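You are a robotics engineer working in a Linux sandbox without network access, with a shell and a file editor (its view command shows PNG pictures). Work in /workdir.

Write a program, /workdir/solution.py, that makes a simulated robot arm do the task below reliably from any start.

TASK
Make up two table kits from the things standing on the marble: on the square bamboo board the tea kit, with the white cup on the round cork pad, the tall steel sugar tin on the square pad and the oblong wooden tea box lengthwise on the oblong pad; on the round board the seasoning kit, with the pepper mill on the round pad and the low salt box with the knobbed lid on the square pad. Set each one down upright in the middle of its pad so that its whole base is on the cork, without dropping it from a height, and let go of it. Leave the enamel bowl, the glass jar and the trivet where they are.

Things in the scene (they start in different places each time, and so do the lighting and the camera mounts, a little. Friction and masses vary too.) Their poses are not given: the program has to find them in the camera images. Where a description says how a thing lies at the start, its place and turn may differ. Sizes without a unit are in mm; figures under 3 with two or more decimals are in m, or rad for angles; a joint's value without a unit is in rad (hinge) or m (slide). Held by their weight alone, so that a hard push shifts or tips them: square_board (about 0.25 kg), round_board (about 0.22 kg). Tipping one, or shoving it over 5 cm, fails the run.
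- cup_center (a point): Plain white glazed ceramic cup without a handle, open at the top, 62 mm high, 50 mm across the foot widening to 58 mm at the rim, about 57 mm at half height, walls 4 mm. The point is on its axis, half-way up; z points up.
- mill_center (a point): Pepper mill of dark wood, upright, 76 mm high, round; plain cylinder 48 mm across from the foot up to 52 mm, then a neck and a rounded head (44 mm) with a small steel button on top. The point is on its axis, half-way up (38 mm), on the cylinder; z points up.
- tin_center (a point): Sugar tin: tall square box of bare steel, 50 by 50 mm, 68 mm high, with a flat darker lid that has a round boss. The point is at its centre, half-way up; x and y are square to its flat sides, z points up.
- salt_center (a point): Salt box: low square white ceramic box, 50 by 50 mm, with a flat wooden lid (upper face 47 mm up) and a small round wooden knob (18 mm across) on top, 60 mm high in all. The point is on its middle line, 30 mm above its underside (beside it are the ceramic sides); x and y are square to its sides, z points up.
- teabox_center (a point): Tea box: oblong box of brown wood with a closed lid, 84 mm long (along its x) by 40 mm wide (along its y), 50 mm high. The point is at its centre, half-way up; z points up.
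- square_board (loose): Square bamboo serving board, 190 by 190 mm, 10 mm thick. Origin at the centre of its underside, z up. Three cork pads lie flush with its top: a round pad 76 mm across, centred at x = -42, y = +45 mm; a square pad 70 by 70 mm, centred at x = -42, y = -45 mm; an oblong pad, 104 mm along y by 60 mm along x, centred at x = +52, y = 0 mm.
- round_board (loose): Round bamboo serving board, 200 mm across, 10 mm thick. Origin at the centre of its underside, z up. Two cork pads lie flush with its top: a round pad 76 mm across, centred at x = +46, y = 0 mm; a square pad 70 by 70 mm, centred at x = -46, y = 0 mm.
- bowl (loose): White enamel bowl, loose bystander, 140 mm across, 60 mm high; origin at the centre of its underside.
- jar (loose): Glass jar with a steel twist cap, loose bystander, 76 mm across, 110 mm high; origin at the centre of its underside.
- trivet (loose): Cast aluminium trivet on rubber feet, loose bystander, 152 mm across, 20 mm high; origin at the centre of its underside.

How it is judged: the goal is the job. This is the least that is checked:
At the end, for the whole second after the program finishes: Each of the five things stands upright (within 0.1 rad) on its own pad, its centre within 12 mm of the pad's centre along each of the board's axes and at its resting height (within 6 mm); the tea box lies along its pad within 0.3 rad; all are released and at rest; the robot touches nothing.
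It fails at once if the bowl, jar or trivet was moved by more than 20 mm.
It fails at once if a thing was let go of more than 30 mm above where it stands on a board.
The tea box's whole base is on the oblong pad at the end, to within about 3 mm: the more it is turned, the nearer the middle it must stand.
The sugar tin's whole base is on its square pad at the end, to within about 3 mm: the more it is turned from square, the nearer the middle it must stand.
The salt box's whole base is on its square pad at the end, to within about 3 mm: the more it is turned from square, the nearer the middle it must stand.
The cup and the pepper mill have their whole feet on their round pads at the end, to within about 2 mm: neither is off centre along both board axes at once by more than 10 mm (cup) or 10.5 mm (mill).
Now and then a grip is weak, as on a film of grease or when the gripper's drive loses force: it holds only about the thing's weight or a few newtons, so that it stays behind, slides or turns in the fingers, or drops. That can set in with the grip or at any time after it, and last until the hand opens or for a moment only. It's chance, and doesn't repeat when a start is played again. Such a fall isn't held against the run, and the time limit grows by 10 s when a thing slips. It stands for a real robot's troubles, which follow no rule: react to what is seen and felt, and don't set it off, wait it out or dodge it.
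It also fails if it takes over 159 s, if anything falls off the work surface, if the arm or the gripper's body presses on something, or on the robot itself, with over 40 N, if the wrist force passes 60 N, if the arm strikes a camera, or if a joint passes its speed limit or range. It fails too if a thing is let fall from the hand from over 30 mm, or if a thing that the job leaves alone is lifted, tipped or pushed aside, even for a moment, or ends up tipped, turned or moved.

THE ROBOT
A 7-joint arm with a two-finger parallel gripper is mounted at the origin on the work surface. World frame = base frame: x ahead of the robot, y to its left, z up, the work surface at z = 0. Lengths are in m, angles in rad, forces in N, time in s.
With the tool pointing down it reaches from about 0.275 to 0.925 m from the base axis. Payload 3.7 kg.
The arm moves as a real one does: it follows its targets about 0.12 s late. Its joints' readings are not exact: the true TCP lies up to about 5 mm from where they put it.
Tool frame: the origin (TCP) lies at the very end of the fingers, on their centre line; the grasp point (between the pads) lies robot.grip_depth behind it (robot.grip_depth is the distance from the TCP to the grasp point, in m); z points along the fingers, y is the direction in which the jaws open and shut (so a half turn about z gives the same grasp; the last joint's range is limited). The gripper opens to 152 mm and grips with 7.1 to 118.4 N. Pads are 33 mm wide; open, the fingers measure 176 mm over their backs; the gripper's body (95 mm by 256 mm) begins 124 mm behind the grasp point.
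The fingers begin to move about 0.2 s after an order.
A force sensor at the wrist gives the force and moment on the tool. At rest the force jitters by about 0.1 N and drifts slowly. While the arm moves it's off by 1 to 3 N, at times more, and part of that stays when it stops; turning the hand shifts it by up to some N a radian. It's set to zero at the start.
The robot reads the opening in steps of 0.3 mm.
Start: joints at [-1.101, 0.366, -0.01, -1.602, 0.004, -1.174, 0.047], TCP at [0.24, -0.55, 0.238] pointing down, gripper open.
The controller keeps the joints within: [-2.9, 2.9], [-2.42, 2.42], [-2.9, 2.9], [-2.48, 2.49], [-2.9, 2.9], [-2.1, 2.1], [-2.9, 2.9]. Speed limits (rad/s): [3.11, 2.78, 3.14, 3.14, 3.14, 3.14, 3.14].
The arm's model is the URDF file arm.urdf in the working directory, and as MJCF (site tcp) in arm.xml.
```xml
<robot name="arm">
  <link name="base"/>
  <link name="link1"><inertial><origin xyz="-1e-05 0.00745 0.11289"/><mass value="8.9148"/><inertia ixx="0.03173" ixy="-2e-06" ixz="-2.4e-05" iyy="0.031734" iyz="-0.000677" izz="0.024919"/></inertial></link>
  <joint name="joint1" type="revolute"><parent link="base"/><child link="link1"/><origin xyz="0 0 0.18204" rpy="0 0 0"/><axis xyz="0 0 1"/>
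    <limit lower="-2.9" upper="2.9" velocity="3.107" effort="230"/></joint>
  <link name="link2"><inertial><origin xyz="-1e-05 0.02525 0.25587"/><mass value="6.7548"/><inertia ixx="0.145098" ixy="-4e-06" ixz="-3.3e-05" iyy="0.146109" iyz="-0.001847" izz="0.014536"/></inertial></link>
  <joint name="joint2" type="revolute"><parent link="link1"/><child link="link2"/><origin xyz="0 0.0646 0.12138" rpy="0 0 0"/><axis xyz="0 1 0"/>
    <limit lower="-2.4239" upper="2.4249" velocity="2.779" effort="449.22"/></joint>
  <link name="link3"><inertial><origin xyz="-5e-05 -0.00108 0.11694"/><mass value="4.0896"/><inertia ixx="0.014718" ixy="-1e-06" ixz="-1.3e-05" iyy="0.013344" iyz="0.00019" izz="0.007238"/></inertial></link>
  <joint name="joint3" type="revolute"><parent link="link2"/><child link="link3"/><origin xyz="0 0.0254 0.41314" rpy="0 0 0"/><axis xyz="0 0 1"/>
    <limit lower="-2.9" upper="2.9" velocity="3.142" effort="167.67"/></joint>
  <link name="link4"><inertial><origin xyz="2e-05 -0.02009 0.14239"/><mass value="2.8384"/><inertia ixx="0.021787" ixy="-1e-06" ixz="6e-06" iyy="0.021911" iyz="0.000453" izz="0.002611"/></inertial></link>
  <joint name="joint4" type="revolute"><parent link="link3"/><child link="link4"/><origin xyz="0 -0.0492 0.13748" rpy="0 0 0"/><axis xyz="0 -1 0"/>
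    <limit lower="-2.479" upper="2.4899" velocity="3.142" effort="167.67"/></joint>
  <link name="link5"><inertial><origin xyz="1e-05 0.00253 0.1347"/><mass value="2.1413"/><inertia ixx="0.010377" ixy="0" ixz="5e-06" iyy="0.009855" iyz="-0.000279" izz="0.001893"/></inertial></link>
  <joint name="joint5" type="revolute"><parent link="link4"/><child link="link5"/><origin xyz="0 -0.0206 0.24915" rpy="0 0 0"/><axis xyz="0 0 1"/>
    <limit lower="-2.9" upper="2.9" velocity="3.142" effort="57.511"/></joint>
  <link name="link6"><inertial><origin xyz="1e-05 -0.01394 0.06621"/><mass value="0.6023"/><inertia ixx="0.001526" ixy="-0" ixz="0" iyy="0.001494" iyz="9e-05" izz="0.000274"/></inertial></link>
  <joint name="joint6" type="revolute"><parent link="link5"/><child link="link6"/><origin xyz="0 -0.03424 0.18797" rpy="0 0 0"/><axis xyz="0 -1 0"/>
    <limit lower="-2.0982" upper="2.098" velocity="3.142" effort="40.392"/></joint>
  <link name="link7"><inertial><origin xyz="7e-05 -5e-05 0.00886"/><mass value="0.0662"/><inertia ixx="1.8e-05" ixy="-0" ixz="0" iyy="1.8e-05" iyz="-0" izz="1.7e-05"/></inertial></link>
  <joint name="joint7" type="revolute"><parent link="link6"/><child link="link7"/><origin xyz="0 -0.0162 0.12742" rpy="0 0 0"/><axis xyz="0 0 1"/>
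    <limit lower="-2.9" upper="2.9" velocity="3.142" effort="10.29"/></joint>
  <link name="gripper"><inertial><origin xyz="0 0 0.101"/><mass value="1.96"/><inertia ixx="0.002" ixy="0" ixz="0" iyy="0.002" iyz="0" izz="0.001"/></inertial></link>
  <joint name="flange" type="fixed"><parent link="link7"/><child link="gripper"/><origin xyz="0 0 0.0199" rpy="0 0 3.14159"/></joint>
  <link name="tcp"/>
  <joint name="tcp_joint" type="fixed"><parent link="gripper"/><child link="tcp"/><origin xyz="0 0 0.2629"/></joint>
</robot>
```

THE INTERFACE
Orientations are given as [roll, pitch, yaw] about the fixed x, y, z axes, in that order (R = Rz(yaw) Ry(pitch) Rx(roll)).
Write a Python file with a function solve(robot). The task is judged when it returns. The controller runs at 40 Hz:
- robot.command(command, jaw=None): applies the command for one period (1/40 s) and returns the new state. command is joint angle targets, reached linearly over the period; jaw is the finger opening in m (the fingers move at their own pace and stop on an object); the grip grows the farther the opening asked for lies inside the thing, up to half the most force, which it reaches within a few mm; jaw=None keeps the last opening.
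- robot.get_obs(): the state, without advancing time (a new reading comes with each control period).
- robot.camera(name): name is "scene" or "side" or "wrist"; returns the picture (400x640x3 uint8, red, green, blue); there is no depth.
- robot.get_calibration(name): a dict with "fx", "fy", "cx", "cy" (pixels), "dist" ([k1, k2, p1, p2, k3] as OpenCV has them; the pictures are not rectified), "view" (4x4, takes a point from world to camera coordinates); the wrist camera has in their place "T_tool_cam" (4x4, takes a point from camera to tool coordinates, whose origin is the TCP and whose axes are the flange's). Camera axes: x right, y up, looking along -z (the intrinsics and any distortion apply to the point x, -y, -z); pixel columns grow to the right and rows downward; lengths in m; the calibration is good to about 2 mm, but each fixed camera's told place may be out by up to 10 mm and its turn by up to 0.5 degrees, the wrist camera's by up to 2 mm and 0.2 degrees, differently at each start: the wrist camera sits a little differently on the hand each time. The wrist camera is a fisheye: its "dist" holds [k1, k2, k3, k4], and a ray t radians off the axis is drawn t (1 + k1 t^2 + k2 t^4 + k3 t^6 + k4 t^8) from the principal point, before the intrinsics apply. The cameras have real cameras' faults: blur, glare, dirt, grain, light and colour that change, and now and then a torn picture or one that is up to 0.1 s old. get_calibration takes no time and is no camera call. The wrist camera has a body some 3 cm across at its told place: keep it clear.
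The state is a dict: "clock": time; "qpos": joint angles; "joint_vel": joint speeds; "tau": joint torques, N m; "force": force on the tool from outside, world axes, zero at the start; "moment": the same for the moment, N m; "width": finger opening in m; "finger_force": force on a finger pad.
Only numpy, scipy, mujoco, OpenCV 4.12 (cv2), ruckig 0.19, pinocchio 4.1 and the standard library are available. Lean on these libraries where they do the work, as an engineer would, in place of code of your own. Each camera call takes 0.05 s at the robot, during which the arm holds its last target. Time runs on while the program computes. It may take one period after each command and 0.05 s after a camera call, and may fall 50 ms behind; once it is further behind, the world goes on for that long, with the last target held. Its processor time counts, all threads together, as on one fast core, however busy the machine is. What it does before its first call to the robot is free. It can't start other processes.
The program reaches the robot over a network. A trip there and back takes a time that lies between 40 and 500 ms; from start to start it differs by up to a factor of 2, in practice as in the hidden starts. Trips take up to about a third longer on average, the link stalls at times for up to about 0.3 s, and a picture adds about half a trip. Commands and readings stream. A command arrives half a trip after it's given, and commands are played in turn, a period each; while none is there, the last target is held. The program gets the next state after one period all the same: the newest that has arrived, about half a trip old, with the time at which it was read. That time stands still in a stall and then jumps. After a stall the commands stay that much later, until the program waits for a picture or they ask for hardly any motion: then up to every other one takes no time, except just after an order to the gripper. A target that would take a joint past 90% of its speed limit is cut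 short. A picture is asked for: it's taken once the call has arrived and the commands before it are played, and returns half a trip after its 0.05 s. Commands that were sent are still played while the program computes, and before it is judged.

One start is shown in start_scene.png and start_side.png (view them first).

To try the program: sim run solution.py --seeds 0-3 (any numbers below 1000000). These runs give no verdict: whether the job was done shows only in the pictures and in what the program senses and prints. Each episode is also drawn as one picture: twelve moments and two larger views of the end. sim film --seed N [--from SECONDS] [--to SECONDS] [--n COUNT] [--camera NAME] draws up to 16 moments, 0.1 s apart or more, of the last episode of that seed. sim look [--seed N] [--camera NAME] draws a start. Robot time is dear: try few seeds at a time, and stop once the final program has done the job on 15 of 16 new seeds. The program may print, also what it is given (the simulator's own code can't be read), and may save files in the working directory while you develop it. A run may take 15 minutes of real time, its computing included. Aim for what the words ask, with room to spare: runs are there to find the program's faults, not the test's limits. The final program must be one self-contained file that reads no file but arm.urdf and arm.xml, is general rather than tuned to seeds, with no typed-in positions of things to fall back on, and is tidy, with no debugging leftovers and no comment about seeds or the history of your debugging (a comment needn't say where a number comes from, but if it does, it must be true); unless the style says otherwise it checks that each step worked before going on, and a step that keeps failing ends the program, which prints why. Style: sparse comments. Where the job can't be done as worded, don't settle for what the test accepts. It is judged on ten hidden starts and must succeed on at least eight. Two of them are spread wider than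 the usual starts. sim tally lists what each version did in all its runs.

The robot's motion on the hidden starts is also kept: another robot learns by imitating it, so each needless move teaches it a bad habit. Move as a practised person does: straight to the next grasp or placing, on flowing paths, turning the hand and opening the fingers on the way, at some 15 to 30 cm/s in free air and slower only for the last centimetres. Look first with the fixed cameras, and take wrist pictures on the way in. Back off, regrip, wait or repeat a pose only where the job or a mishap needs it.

View /workdir/start_scene.png

View /workdir/start_side.png

```bash
cd /workdir; ls -la; cat arm.xml; sim --help; nproc; python3 -V
```

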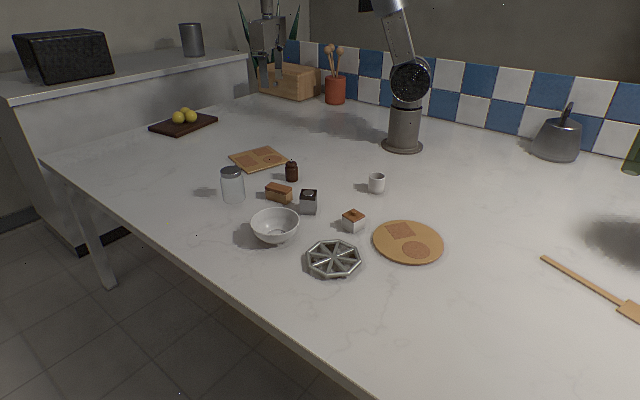

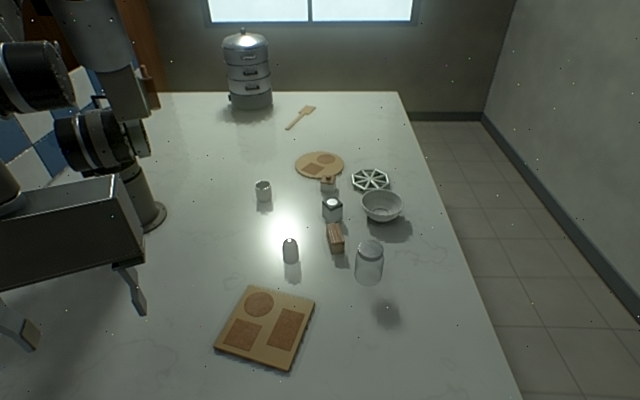

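```text
total 672
drwxr-xr-x  3 agent agent   4096 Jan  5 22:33 .
drwxr-xr-x 23 root  root    4096 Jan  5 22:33 ..
-rw-r--r--  1 agent agent   3485 Jan  1  1970 arm.urdf
-rw-r--r--  1 agent agent   2421 Jan  1  1970 arm.xml
drwxr-xr-x  2 agent agent   4096 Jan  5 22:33 pics
-rw-r--r--  1 agent agent 365319 Jan  1  1970 start_scene.png
-rw-r--r--  1 agent agent 298370 Jan  1  1970 start_side.png
<mujoco model="arm">
  <compiler angle="radian" eulerseq="XYZ"/>
  <worldbody>
    <body name="link1" pos="0 0 0.18204" euler="0 0 0">
      <joint name="joint1" axis="0 0 1" range="-2.9 2.9" armature="7.8"/>
      <inertial pos="-1e-05 0.00745 0.11289" mass="8.9148" fullinertia="0.03173 0.031734 0.024919 -2e-06 -2.4e-05 -0.000677"/>
      <body name="link2" pos="0 0.0646 0.12138" euler="0 0 0">
        <joint name="joint2" axis="0 1 0" range="-2.4239 2.4249" armature="20.4"/>
        <inertial pos="-1e-05 0.02525 0.25587" mass="6.7548" fullinertia="0.145098 0.146109 0.014536 -4e-06 -3.3e-05 -0.001847"/>
        <body name="link3" pos="0 0.0254 0.41314" euler="0 0 0">
          <joint name="joint3" axis="0 0 1" range="-2.9 2.9" armature="4.38"/>
          <inertial pos="-5e-05 -0.00108 0.11694" mass="4.0896" fullinertia="0.014718 0.013344 0.007238 -1e-06 -1.3e-05 0.00019"/>
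          <body name="link4" pos="0 -0.0492 0.13748" euler="0 0 0">
            <joint name="joint4" axis="0 -1 0" range="-2.479 2.4899" armature="2.67"/>
            <inertial pos="2e-05 -0.02009 0.14239" mass="2.8384" fullinertia="0.021787 0.021911 0.002611 -1e-06 6e-06 0.000453"/>
            <body name="link5" pos="0 -0.0206 0.24915" euler="0 0 0">
              <joint name="joint5" axis="0 0 1" range="-2.9 2.9" armature="0.292"/>
              <inertial pos="1e-05 0.00253 0.1347" mass="2.1413" fullinertia="0.010377 0.009855 0.001893 0 5e-06 -0.000279"/>
              <body name="link6" pos="0 -0.03424 0.18797" euler="0 0 0">
                <joint name="joint6" axis="0 -1 0" range="-2.0982 2.098" armature="0.275"/>
                <inertial pos="1e-05 -0.01394 0.06621" mass="0.6023" fullinertia="0.001526 0.001494 0.000274 -0 0 9e-05"/>
                <body name="link7" pos="0 -0.0162 0.12742" euler="0 0 0">
                  <joint name="joint7" axis="0 0 1" range="-2.9 2.9" armature="0.0347"/>
                  <inertial pos="7e-05 -5e-05 0.00886" mass="0.0662" fullinertia="1.8e-05 1.8e-05 1.7e-05 -0 0 -0"/>
                  <body name="gripper" pos="0 0 0.0199" euler="0 0 3.14159">
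                    <inertial pos="0 0 0.101" mass="1.96" diaginertia="0.002 0.002 0.001"/>
                    <site name="tcp" pos="0 0 0.2629"/>
                  </body>
                </body>
              </body>
            </body>
          </body>
        </body>
      </body>
    </body>
  </worldbody>
</mujoco>usage: sim [-h] {run,look,film,tally} ...

positional arguments:
  {run,look,film,tally}

options:
  -h, --help            show this help message and exit
4
Python 3.13.15
```

```bash
cd /workdir; for c in run look film tally; do sim $c --help; done; ls pics; sim tally; pip list 2>/dev/null
```

```text
usage: sim run [-h] [--seeds SEEDS] [--film] program

positional arguments:
  program

options:
  -h, --help     show this help message and exit
  --seeds SEEDS
  --film
usage: sim look [-h] [--seed SEED] [--camera CAMERA]

options:
  -h, --help       show this help message and exit
  --seed SEED
  --camera CAMERA
usage: sim film [-h] [--seed SEED] [--from START] [--to STOP] [--n N]
                [--camera CAMERA]

options:
  -h, --help       show this help message and exit
  --seed SEED
  --from START
  --to STOP
  --n N
  --camera CAMERA
usage: sim tally [-h] [program]

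positional arguments:
  program

options:
  -h, --help  show this help message and exit
no runs yet
```

```bash
cd /workdir; time sim look --seed 1; sim look --seed 1 --camera wrist;  sim look --seed 1 --camera side; ls -la pics; python3 -c "
import cv2,glob
for f in glob.glob('pics/*'): print(f,cv2.imread(f).shape)"; python3 -c "import matplotlib"; which gcc
```

```text
picture: /workdir/pics/look_1.png
picture: /workdir/pics/look_2.png
picture: /workdir/pics/look_3.png
total 904
drwxr-xr-x 2 agent agent   4096 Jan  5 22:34 .
drwxr-xr-x 3 agent agent   4096 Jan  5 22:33 ..
-rw-r--r-- 1 agent agent 360820 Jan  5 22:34 look_1.png
-rw-r--r-- 1 agent agent 245014 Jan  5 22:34 look_2.png
-rw-r--r-- 1 agent agent 303329 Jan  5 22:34 look_3.png
pics/look_3.png (400, 640, 3)
pics/look_1.png (400, 640, 3)
pics/look_2.png (400, 640, 3)

real	0m1.635s
user	0m0.025s
sys	0m0.004s
Traceback (most recent call last):
  File "<string>", line 1, in <module>
    import matplotlib
ModuleNotFoundError: No module named 'matplotlib'
which: no gcc in (/usr/local/sbin:/usr/local/bin:/usr/sbin:/usr/bin:/sbin:/bin)
```

```bash
cd /workdir; mkdir -p looks; for s in $(seq 0 11); do for c in scene side wrist; do p=$(sim look --seed $s --camera $c | awk '{print $2}'); mv $p looks/${s}_$c.png; done; done
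python3 -c "
import cv2,numpy as np
for c in ['scene','side','wrist']:
    im=[cv2.imread(f'looks/{s}_{c}.png') for s in range(12)]
    cv2.imwrite(f'pics/m_{c}.png',np.vstack([np.hstack(im[i*3:i*3+3]) for i in range(4)]))
"
```

View /workdir/pics/m_scene.png

View /workdir/pics/m_side.png

View /workdir/pics/m_wrist.png

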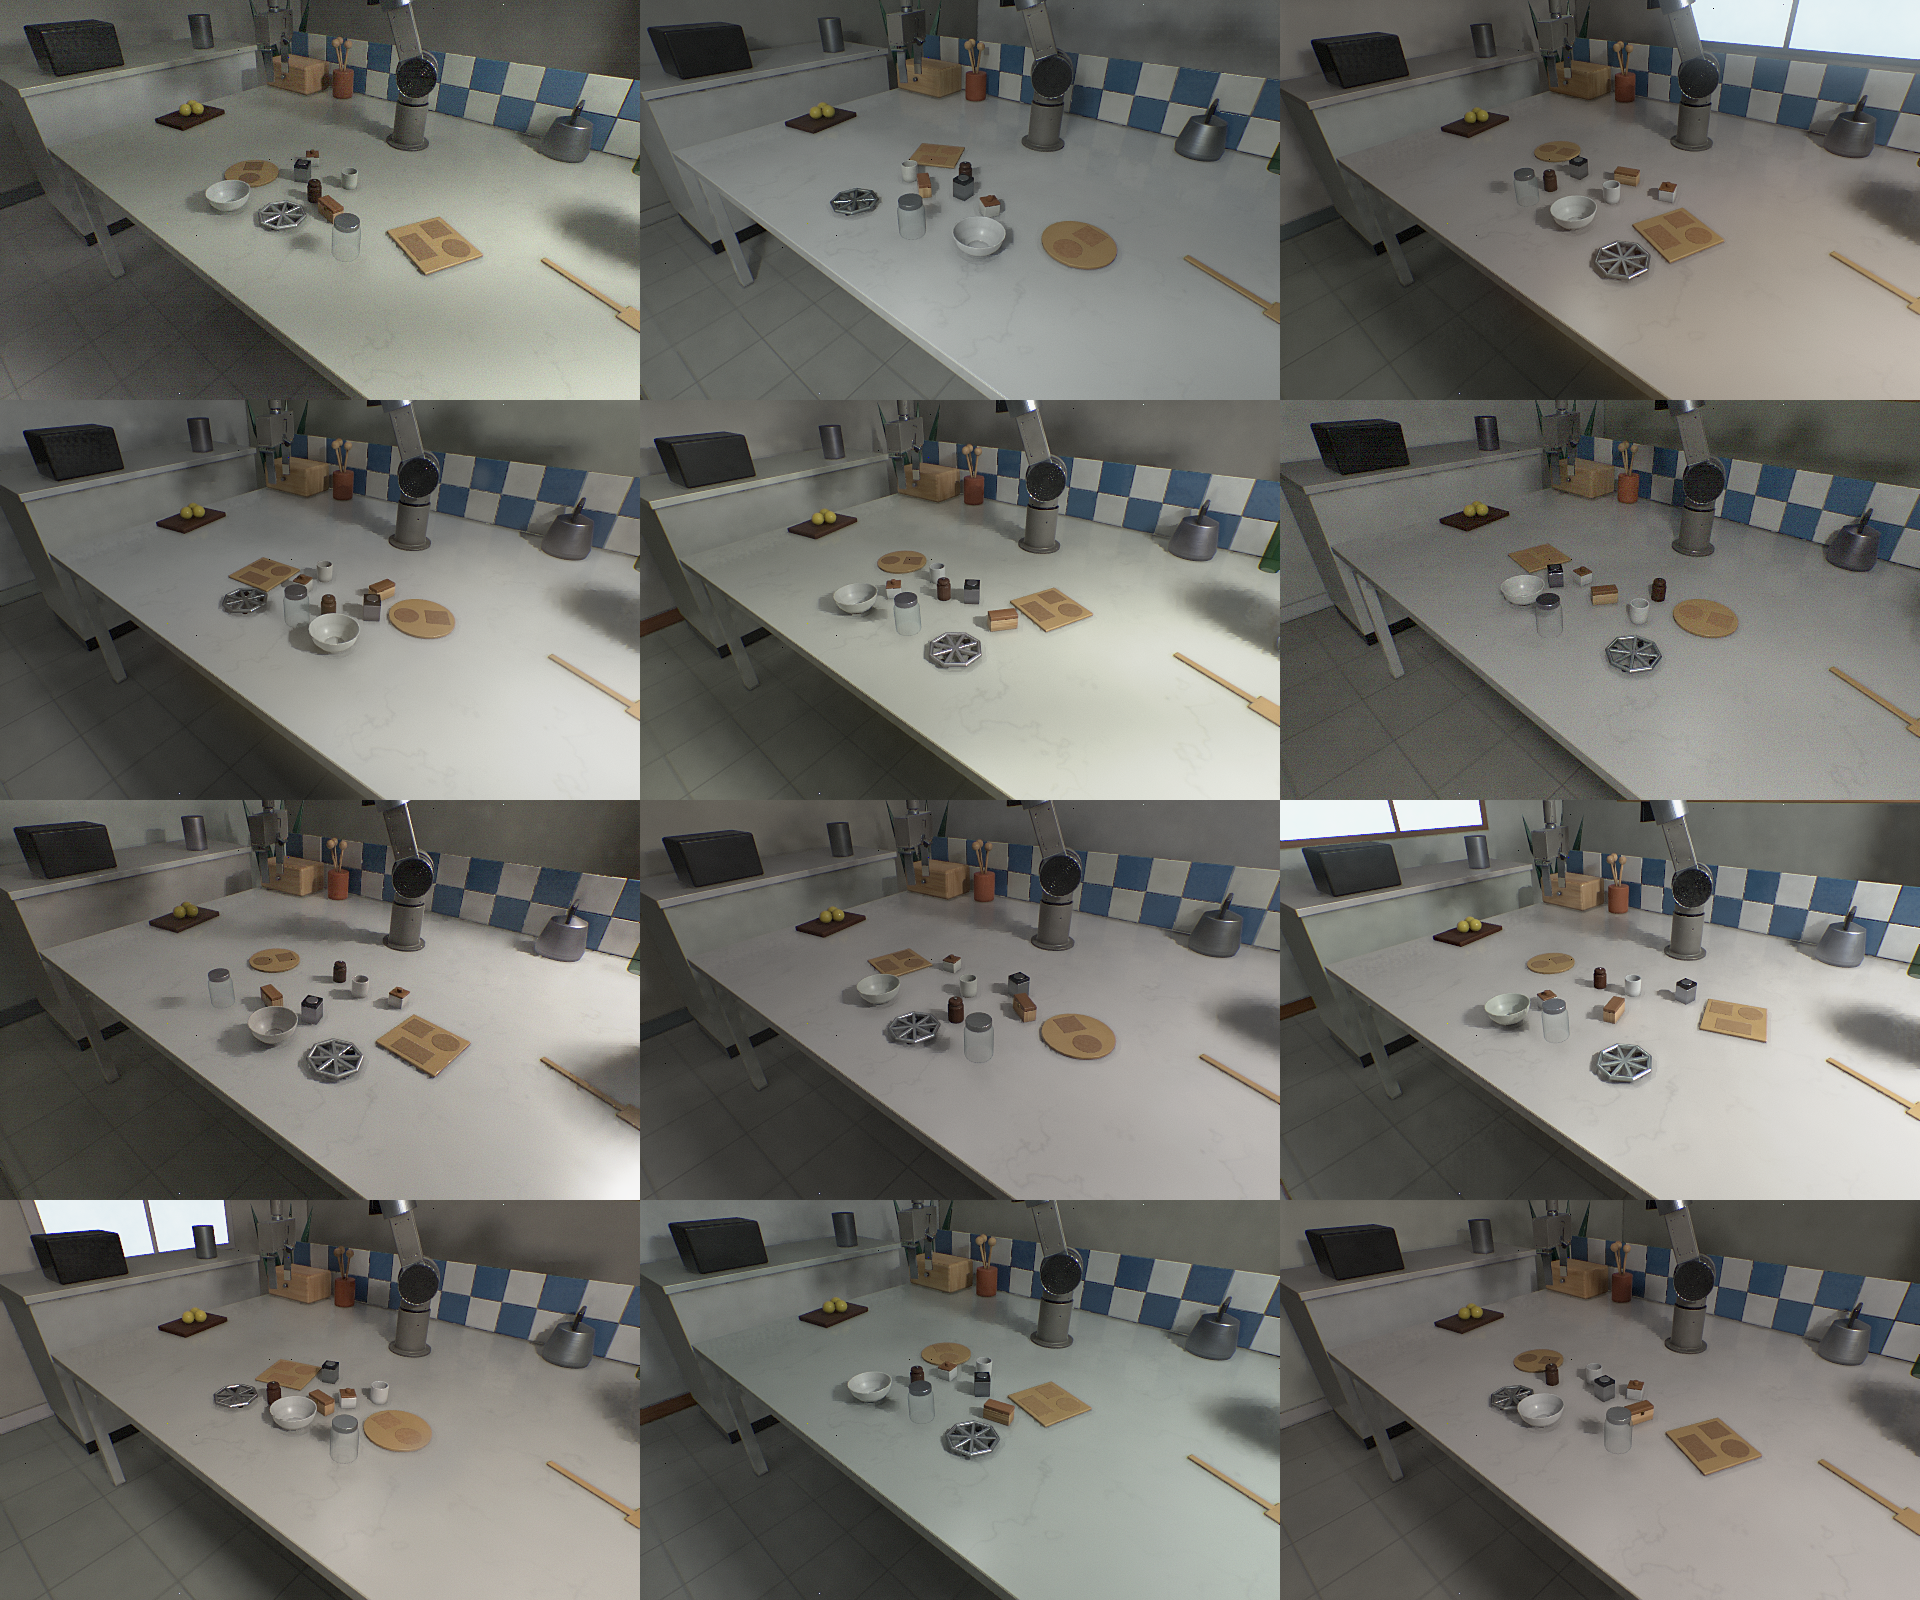

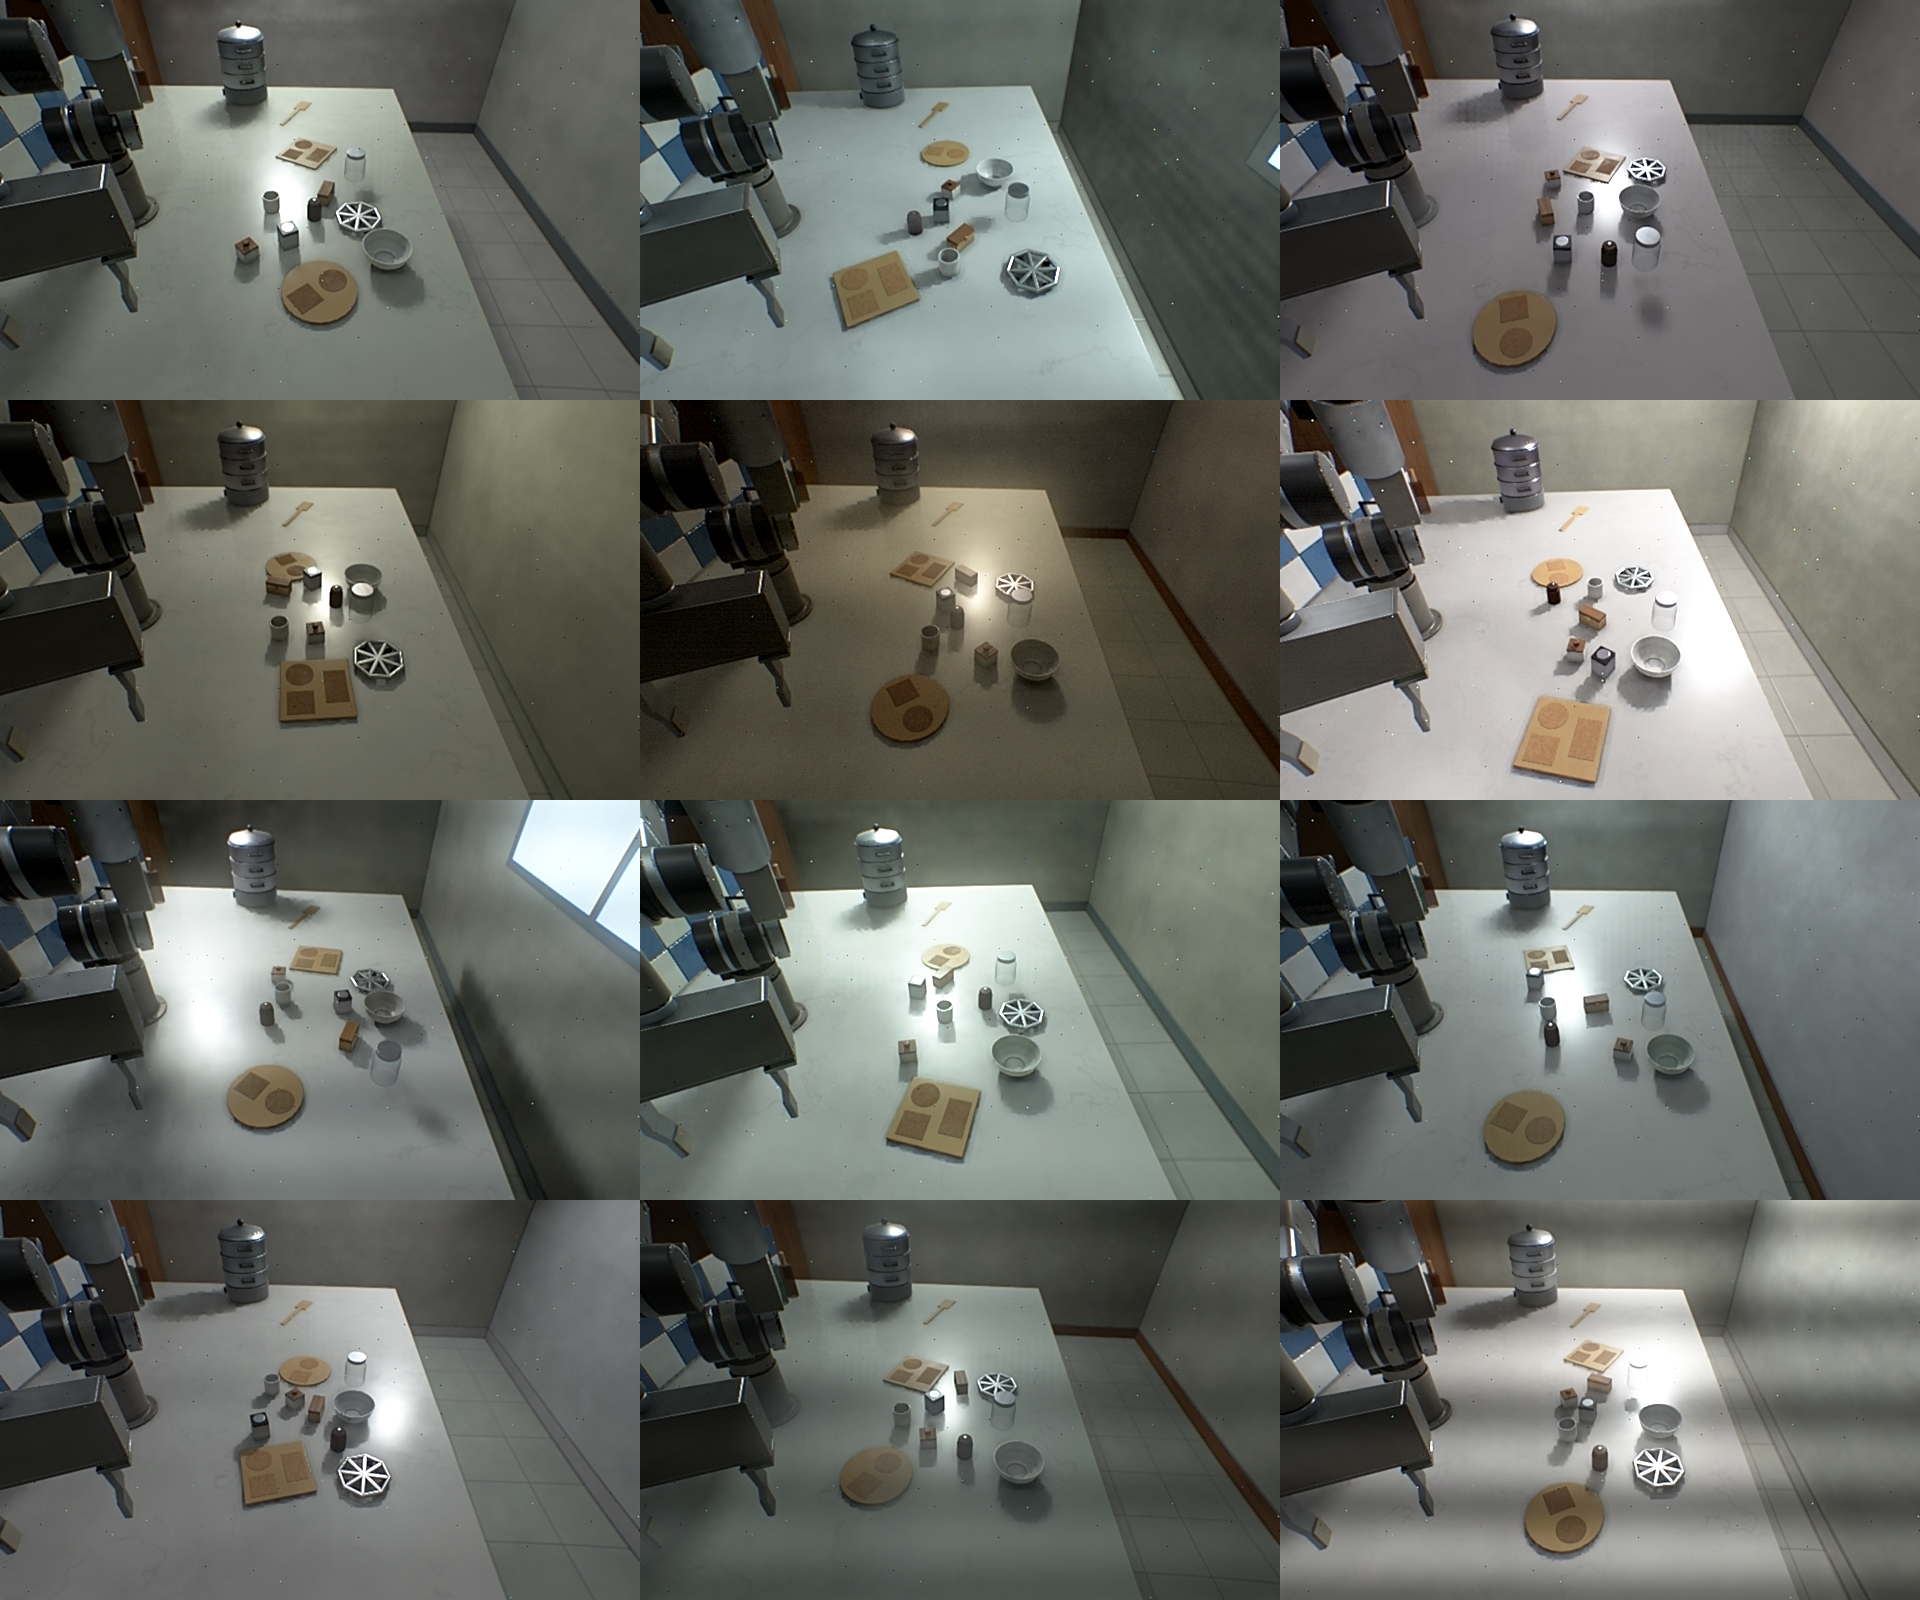

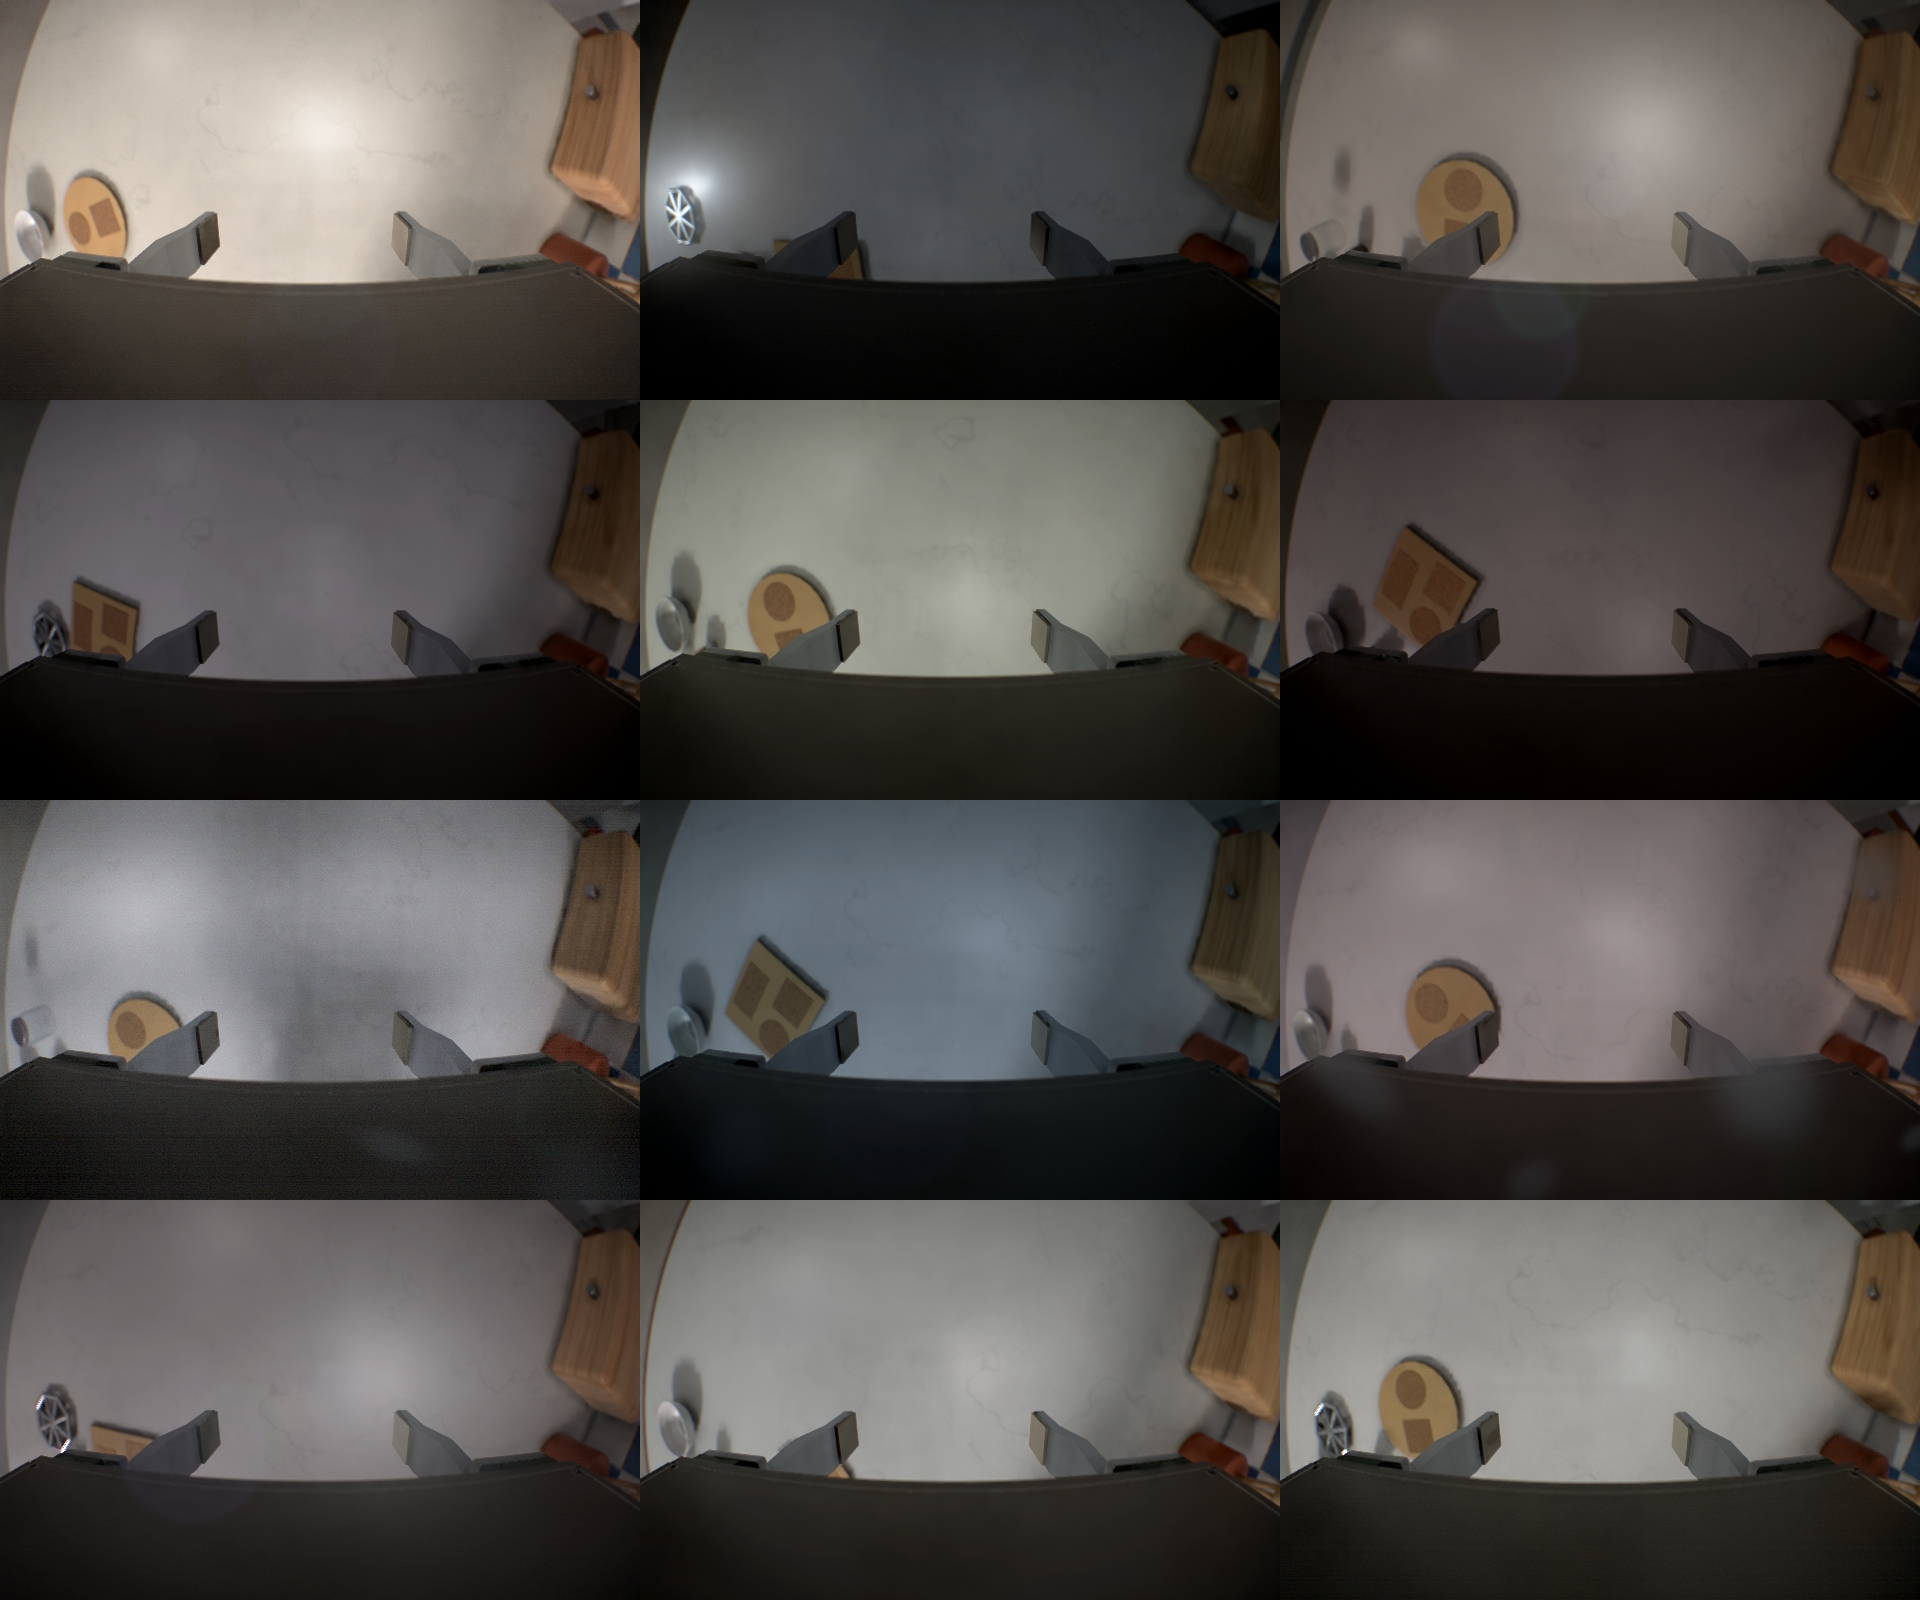

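```bash
cd /workdir; mkdir -p data; cat > probe0.py <<'E'
import numpy as np, pickle, time, os
def solve(robot):
    np.set_printoptions(precision=4,suppress=True)
    print([a for a in dir(robot) if not a.startswith('_')], robot.grip_depth)
    o=robot.get_obs(); print(o)
    d={'cal':{},'img':{}}
    for c in ['scene','side','wrist']:
        d['cal'][c]=robot.get_calibration(c); print(c,d['cal'][c])
    for c in ['scene','side','wrist']:
        d['img'][c]=[robot.camera(c)]; print(c,robot.get_obs()['clock'])
    for c in ['scene','side']:
        d['img'][c].append(robot.camera(c)); print(c,robot.get_obs()['clock'])
    pickle.dump(d,open('data/p0_%d.pkl'%(time.time()*1000),'wb'))
    print(os.getcwd())
E
time sim run probe0.py --seeds 0; ls data pics
```

```text
seed 0: ran (1.86 s)
  peaks (forces smoothed over 0.04 s; joint_speed as a share of its limit): {'wrist_N': 0.04, 'joint_speed': 0.0}
  printed:
    ['Unreachable', 'camera', 'command', 'get_calibration', 'get_obs', 'grip_depth'] 0.0115
    {'clock': 0.0, 'qpos': array([-1.1012,  0.3669, -0.01  , -1.6026,  0.004 , -1.1737,  0.0468]), 'joint_vel': array([-0.001 , -0.0005, -0.0011,  0.0012,  0.0004, -0.0003,  0.    ]), 'tau': array([ -0.0505, -66.3589,  -2.4106,  28.6735,  -1.1435,  -0.0236,
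             0.0486]), 'force': array([0., 0., 0.]), 'moment': array([-0.0016, -0.001 , -0.0024]), 'finger_force': 0.0, 'width': 0.152357}
    scene {'fx': 366.35, 'fy': 366.46, 'cx': 321.98, 'cy': 193.03, 'dist': array([-0.0326,  0.0369, -0.0002, -0.0002, -0.0128]), 'view': array([[-0.6408,  0.7676,  0.0115,  0.3663],
           [-0.4015, -0.3478,  0.8473,  0.2154],
           [ 0.6544,  0.5383,  0.531 , -1.6126],
           [ 0.    ,  0.    ,  0.    ,  1.    ]])}
    side {'fx': 352.43333333333334, 'fy': 352.43333333333334, 'cx': 319.5, 'cy': 199.5, 'dist': array([-0.05,  0.06,  0.  ,  0.  ,  0.  ]), 'view': array([[ 0.9999,  0.012 ,  0.0044, -0.6282],
           [-0.0109,  0.6178,  0.7862, -0.0467],
           [ 0.0067, -0.7862,  0.6179, -1.1605],
           [ 0.    ,  0.    ,  0.    ,  1.    ]])}
    wrist {'fx': 298.56, 'fy': 298.7, 'cx': 316.316, 'cy': 200.844, 'dist': array([-0.0221, -0.0004, -0.0007, -0.0003]), 'T_tool_cam': array([[ 0.0007,  0.9766,  0.2151,  0.0767],
           [ 1.    , -0.0006, -0.0004,  0.0108],
           [-0.0003,  0.2151, -0.9766, -0.2431],
           [ 0.    ,  0.    ,  0.    ,  1.    ]])}
    scene 0.0917
    side 0.2083
    wrist 0.3167
    scene 0.425
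    side 0.5417
    /workdir
1 run
data:
p0_1799188497354.pkl

pics:
look_1.png
look_2.png
look_3.png
m_scene.png
m_side.png
m_wrist.png

real	0m2.385s
user	0m0.027s
sys	0m0.000s
```

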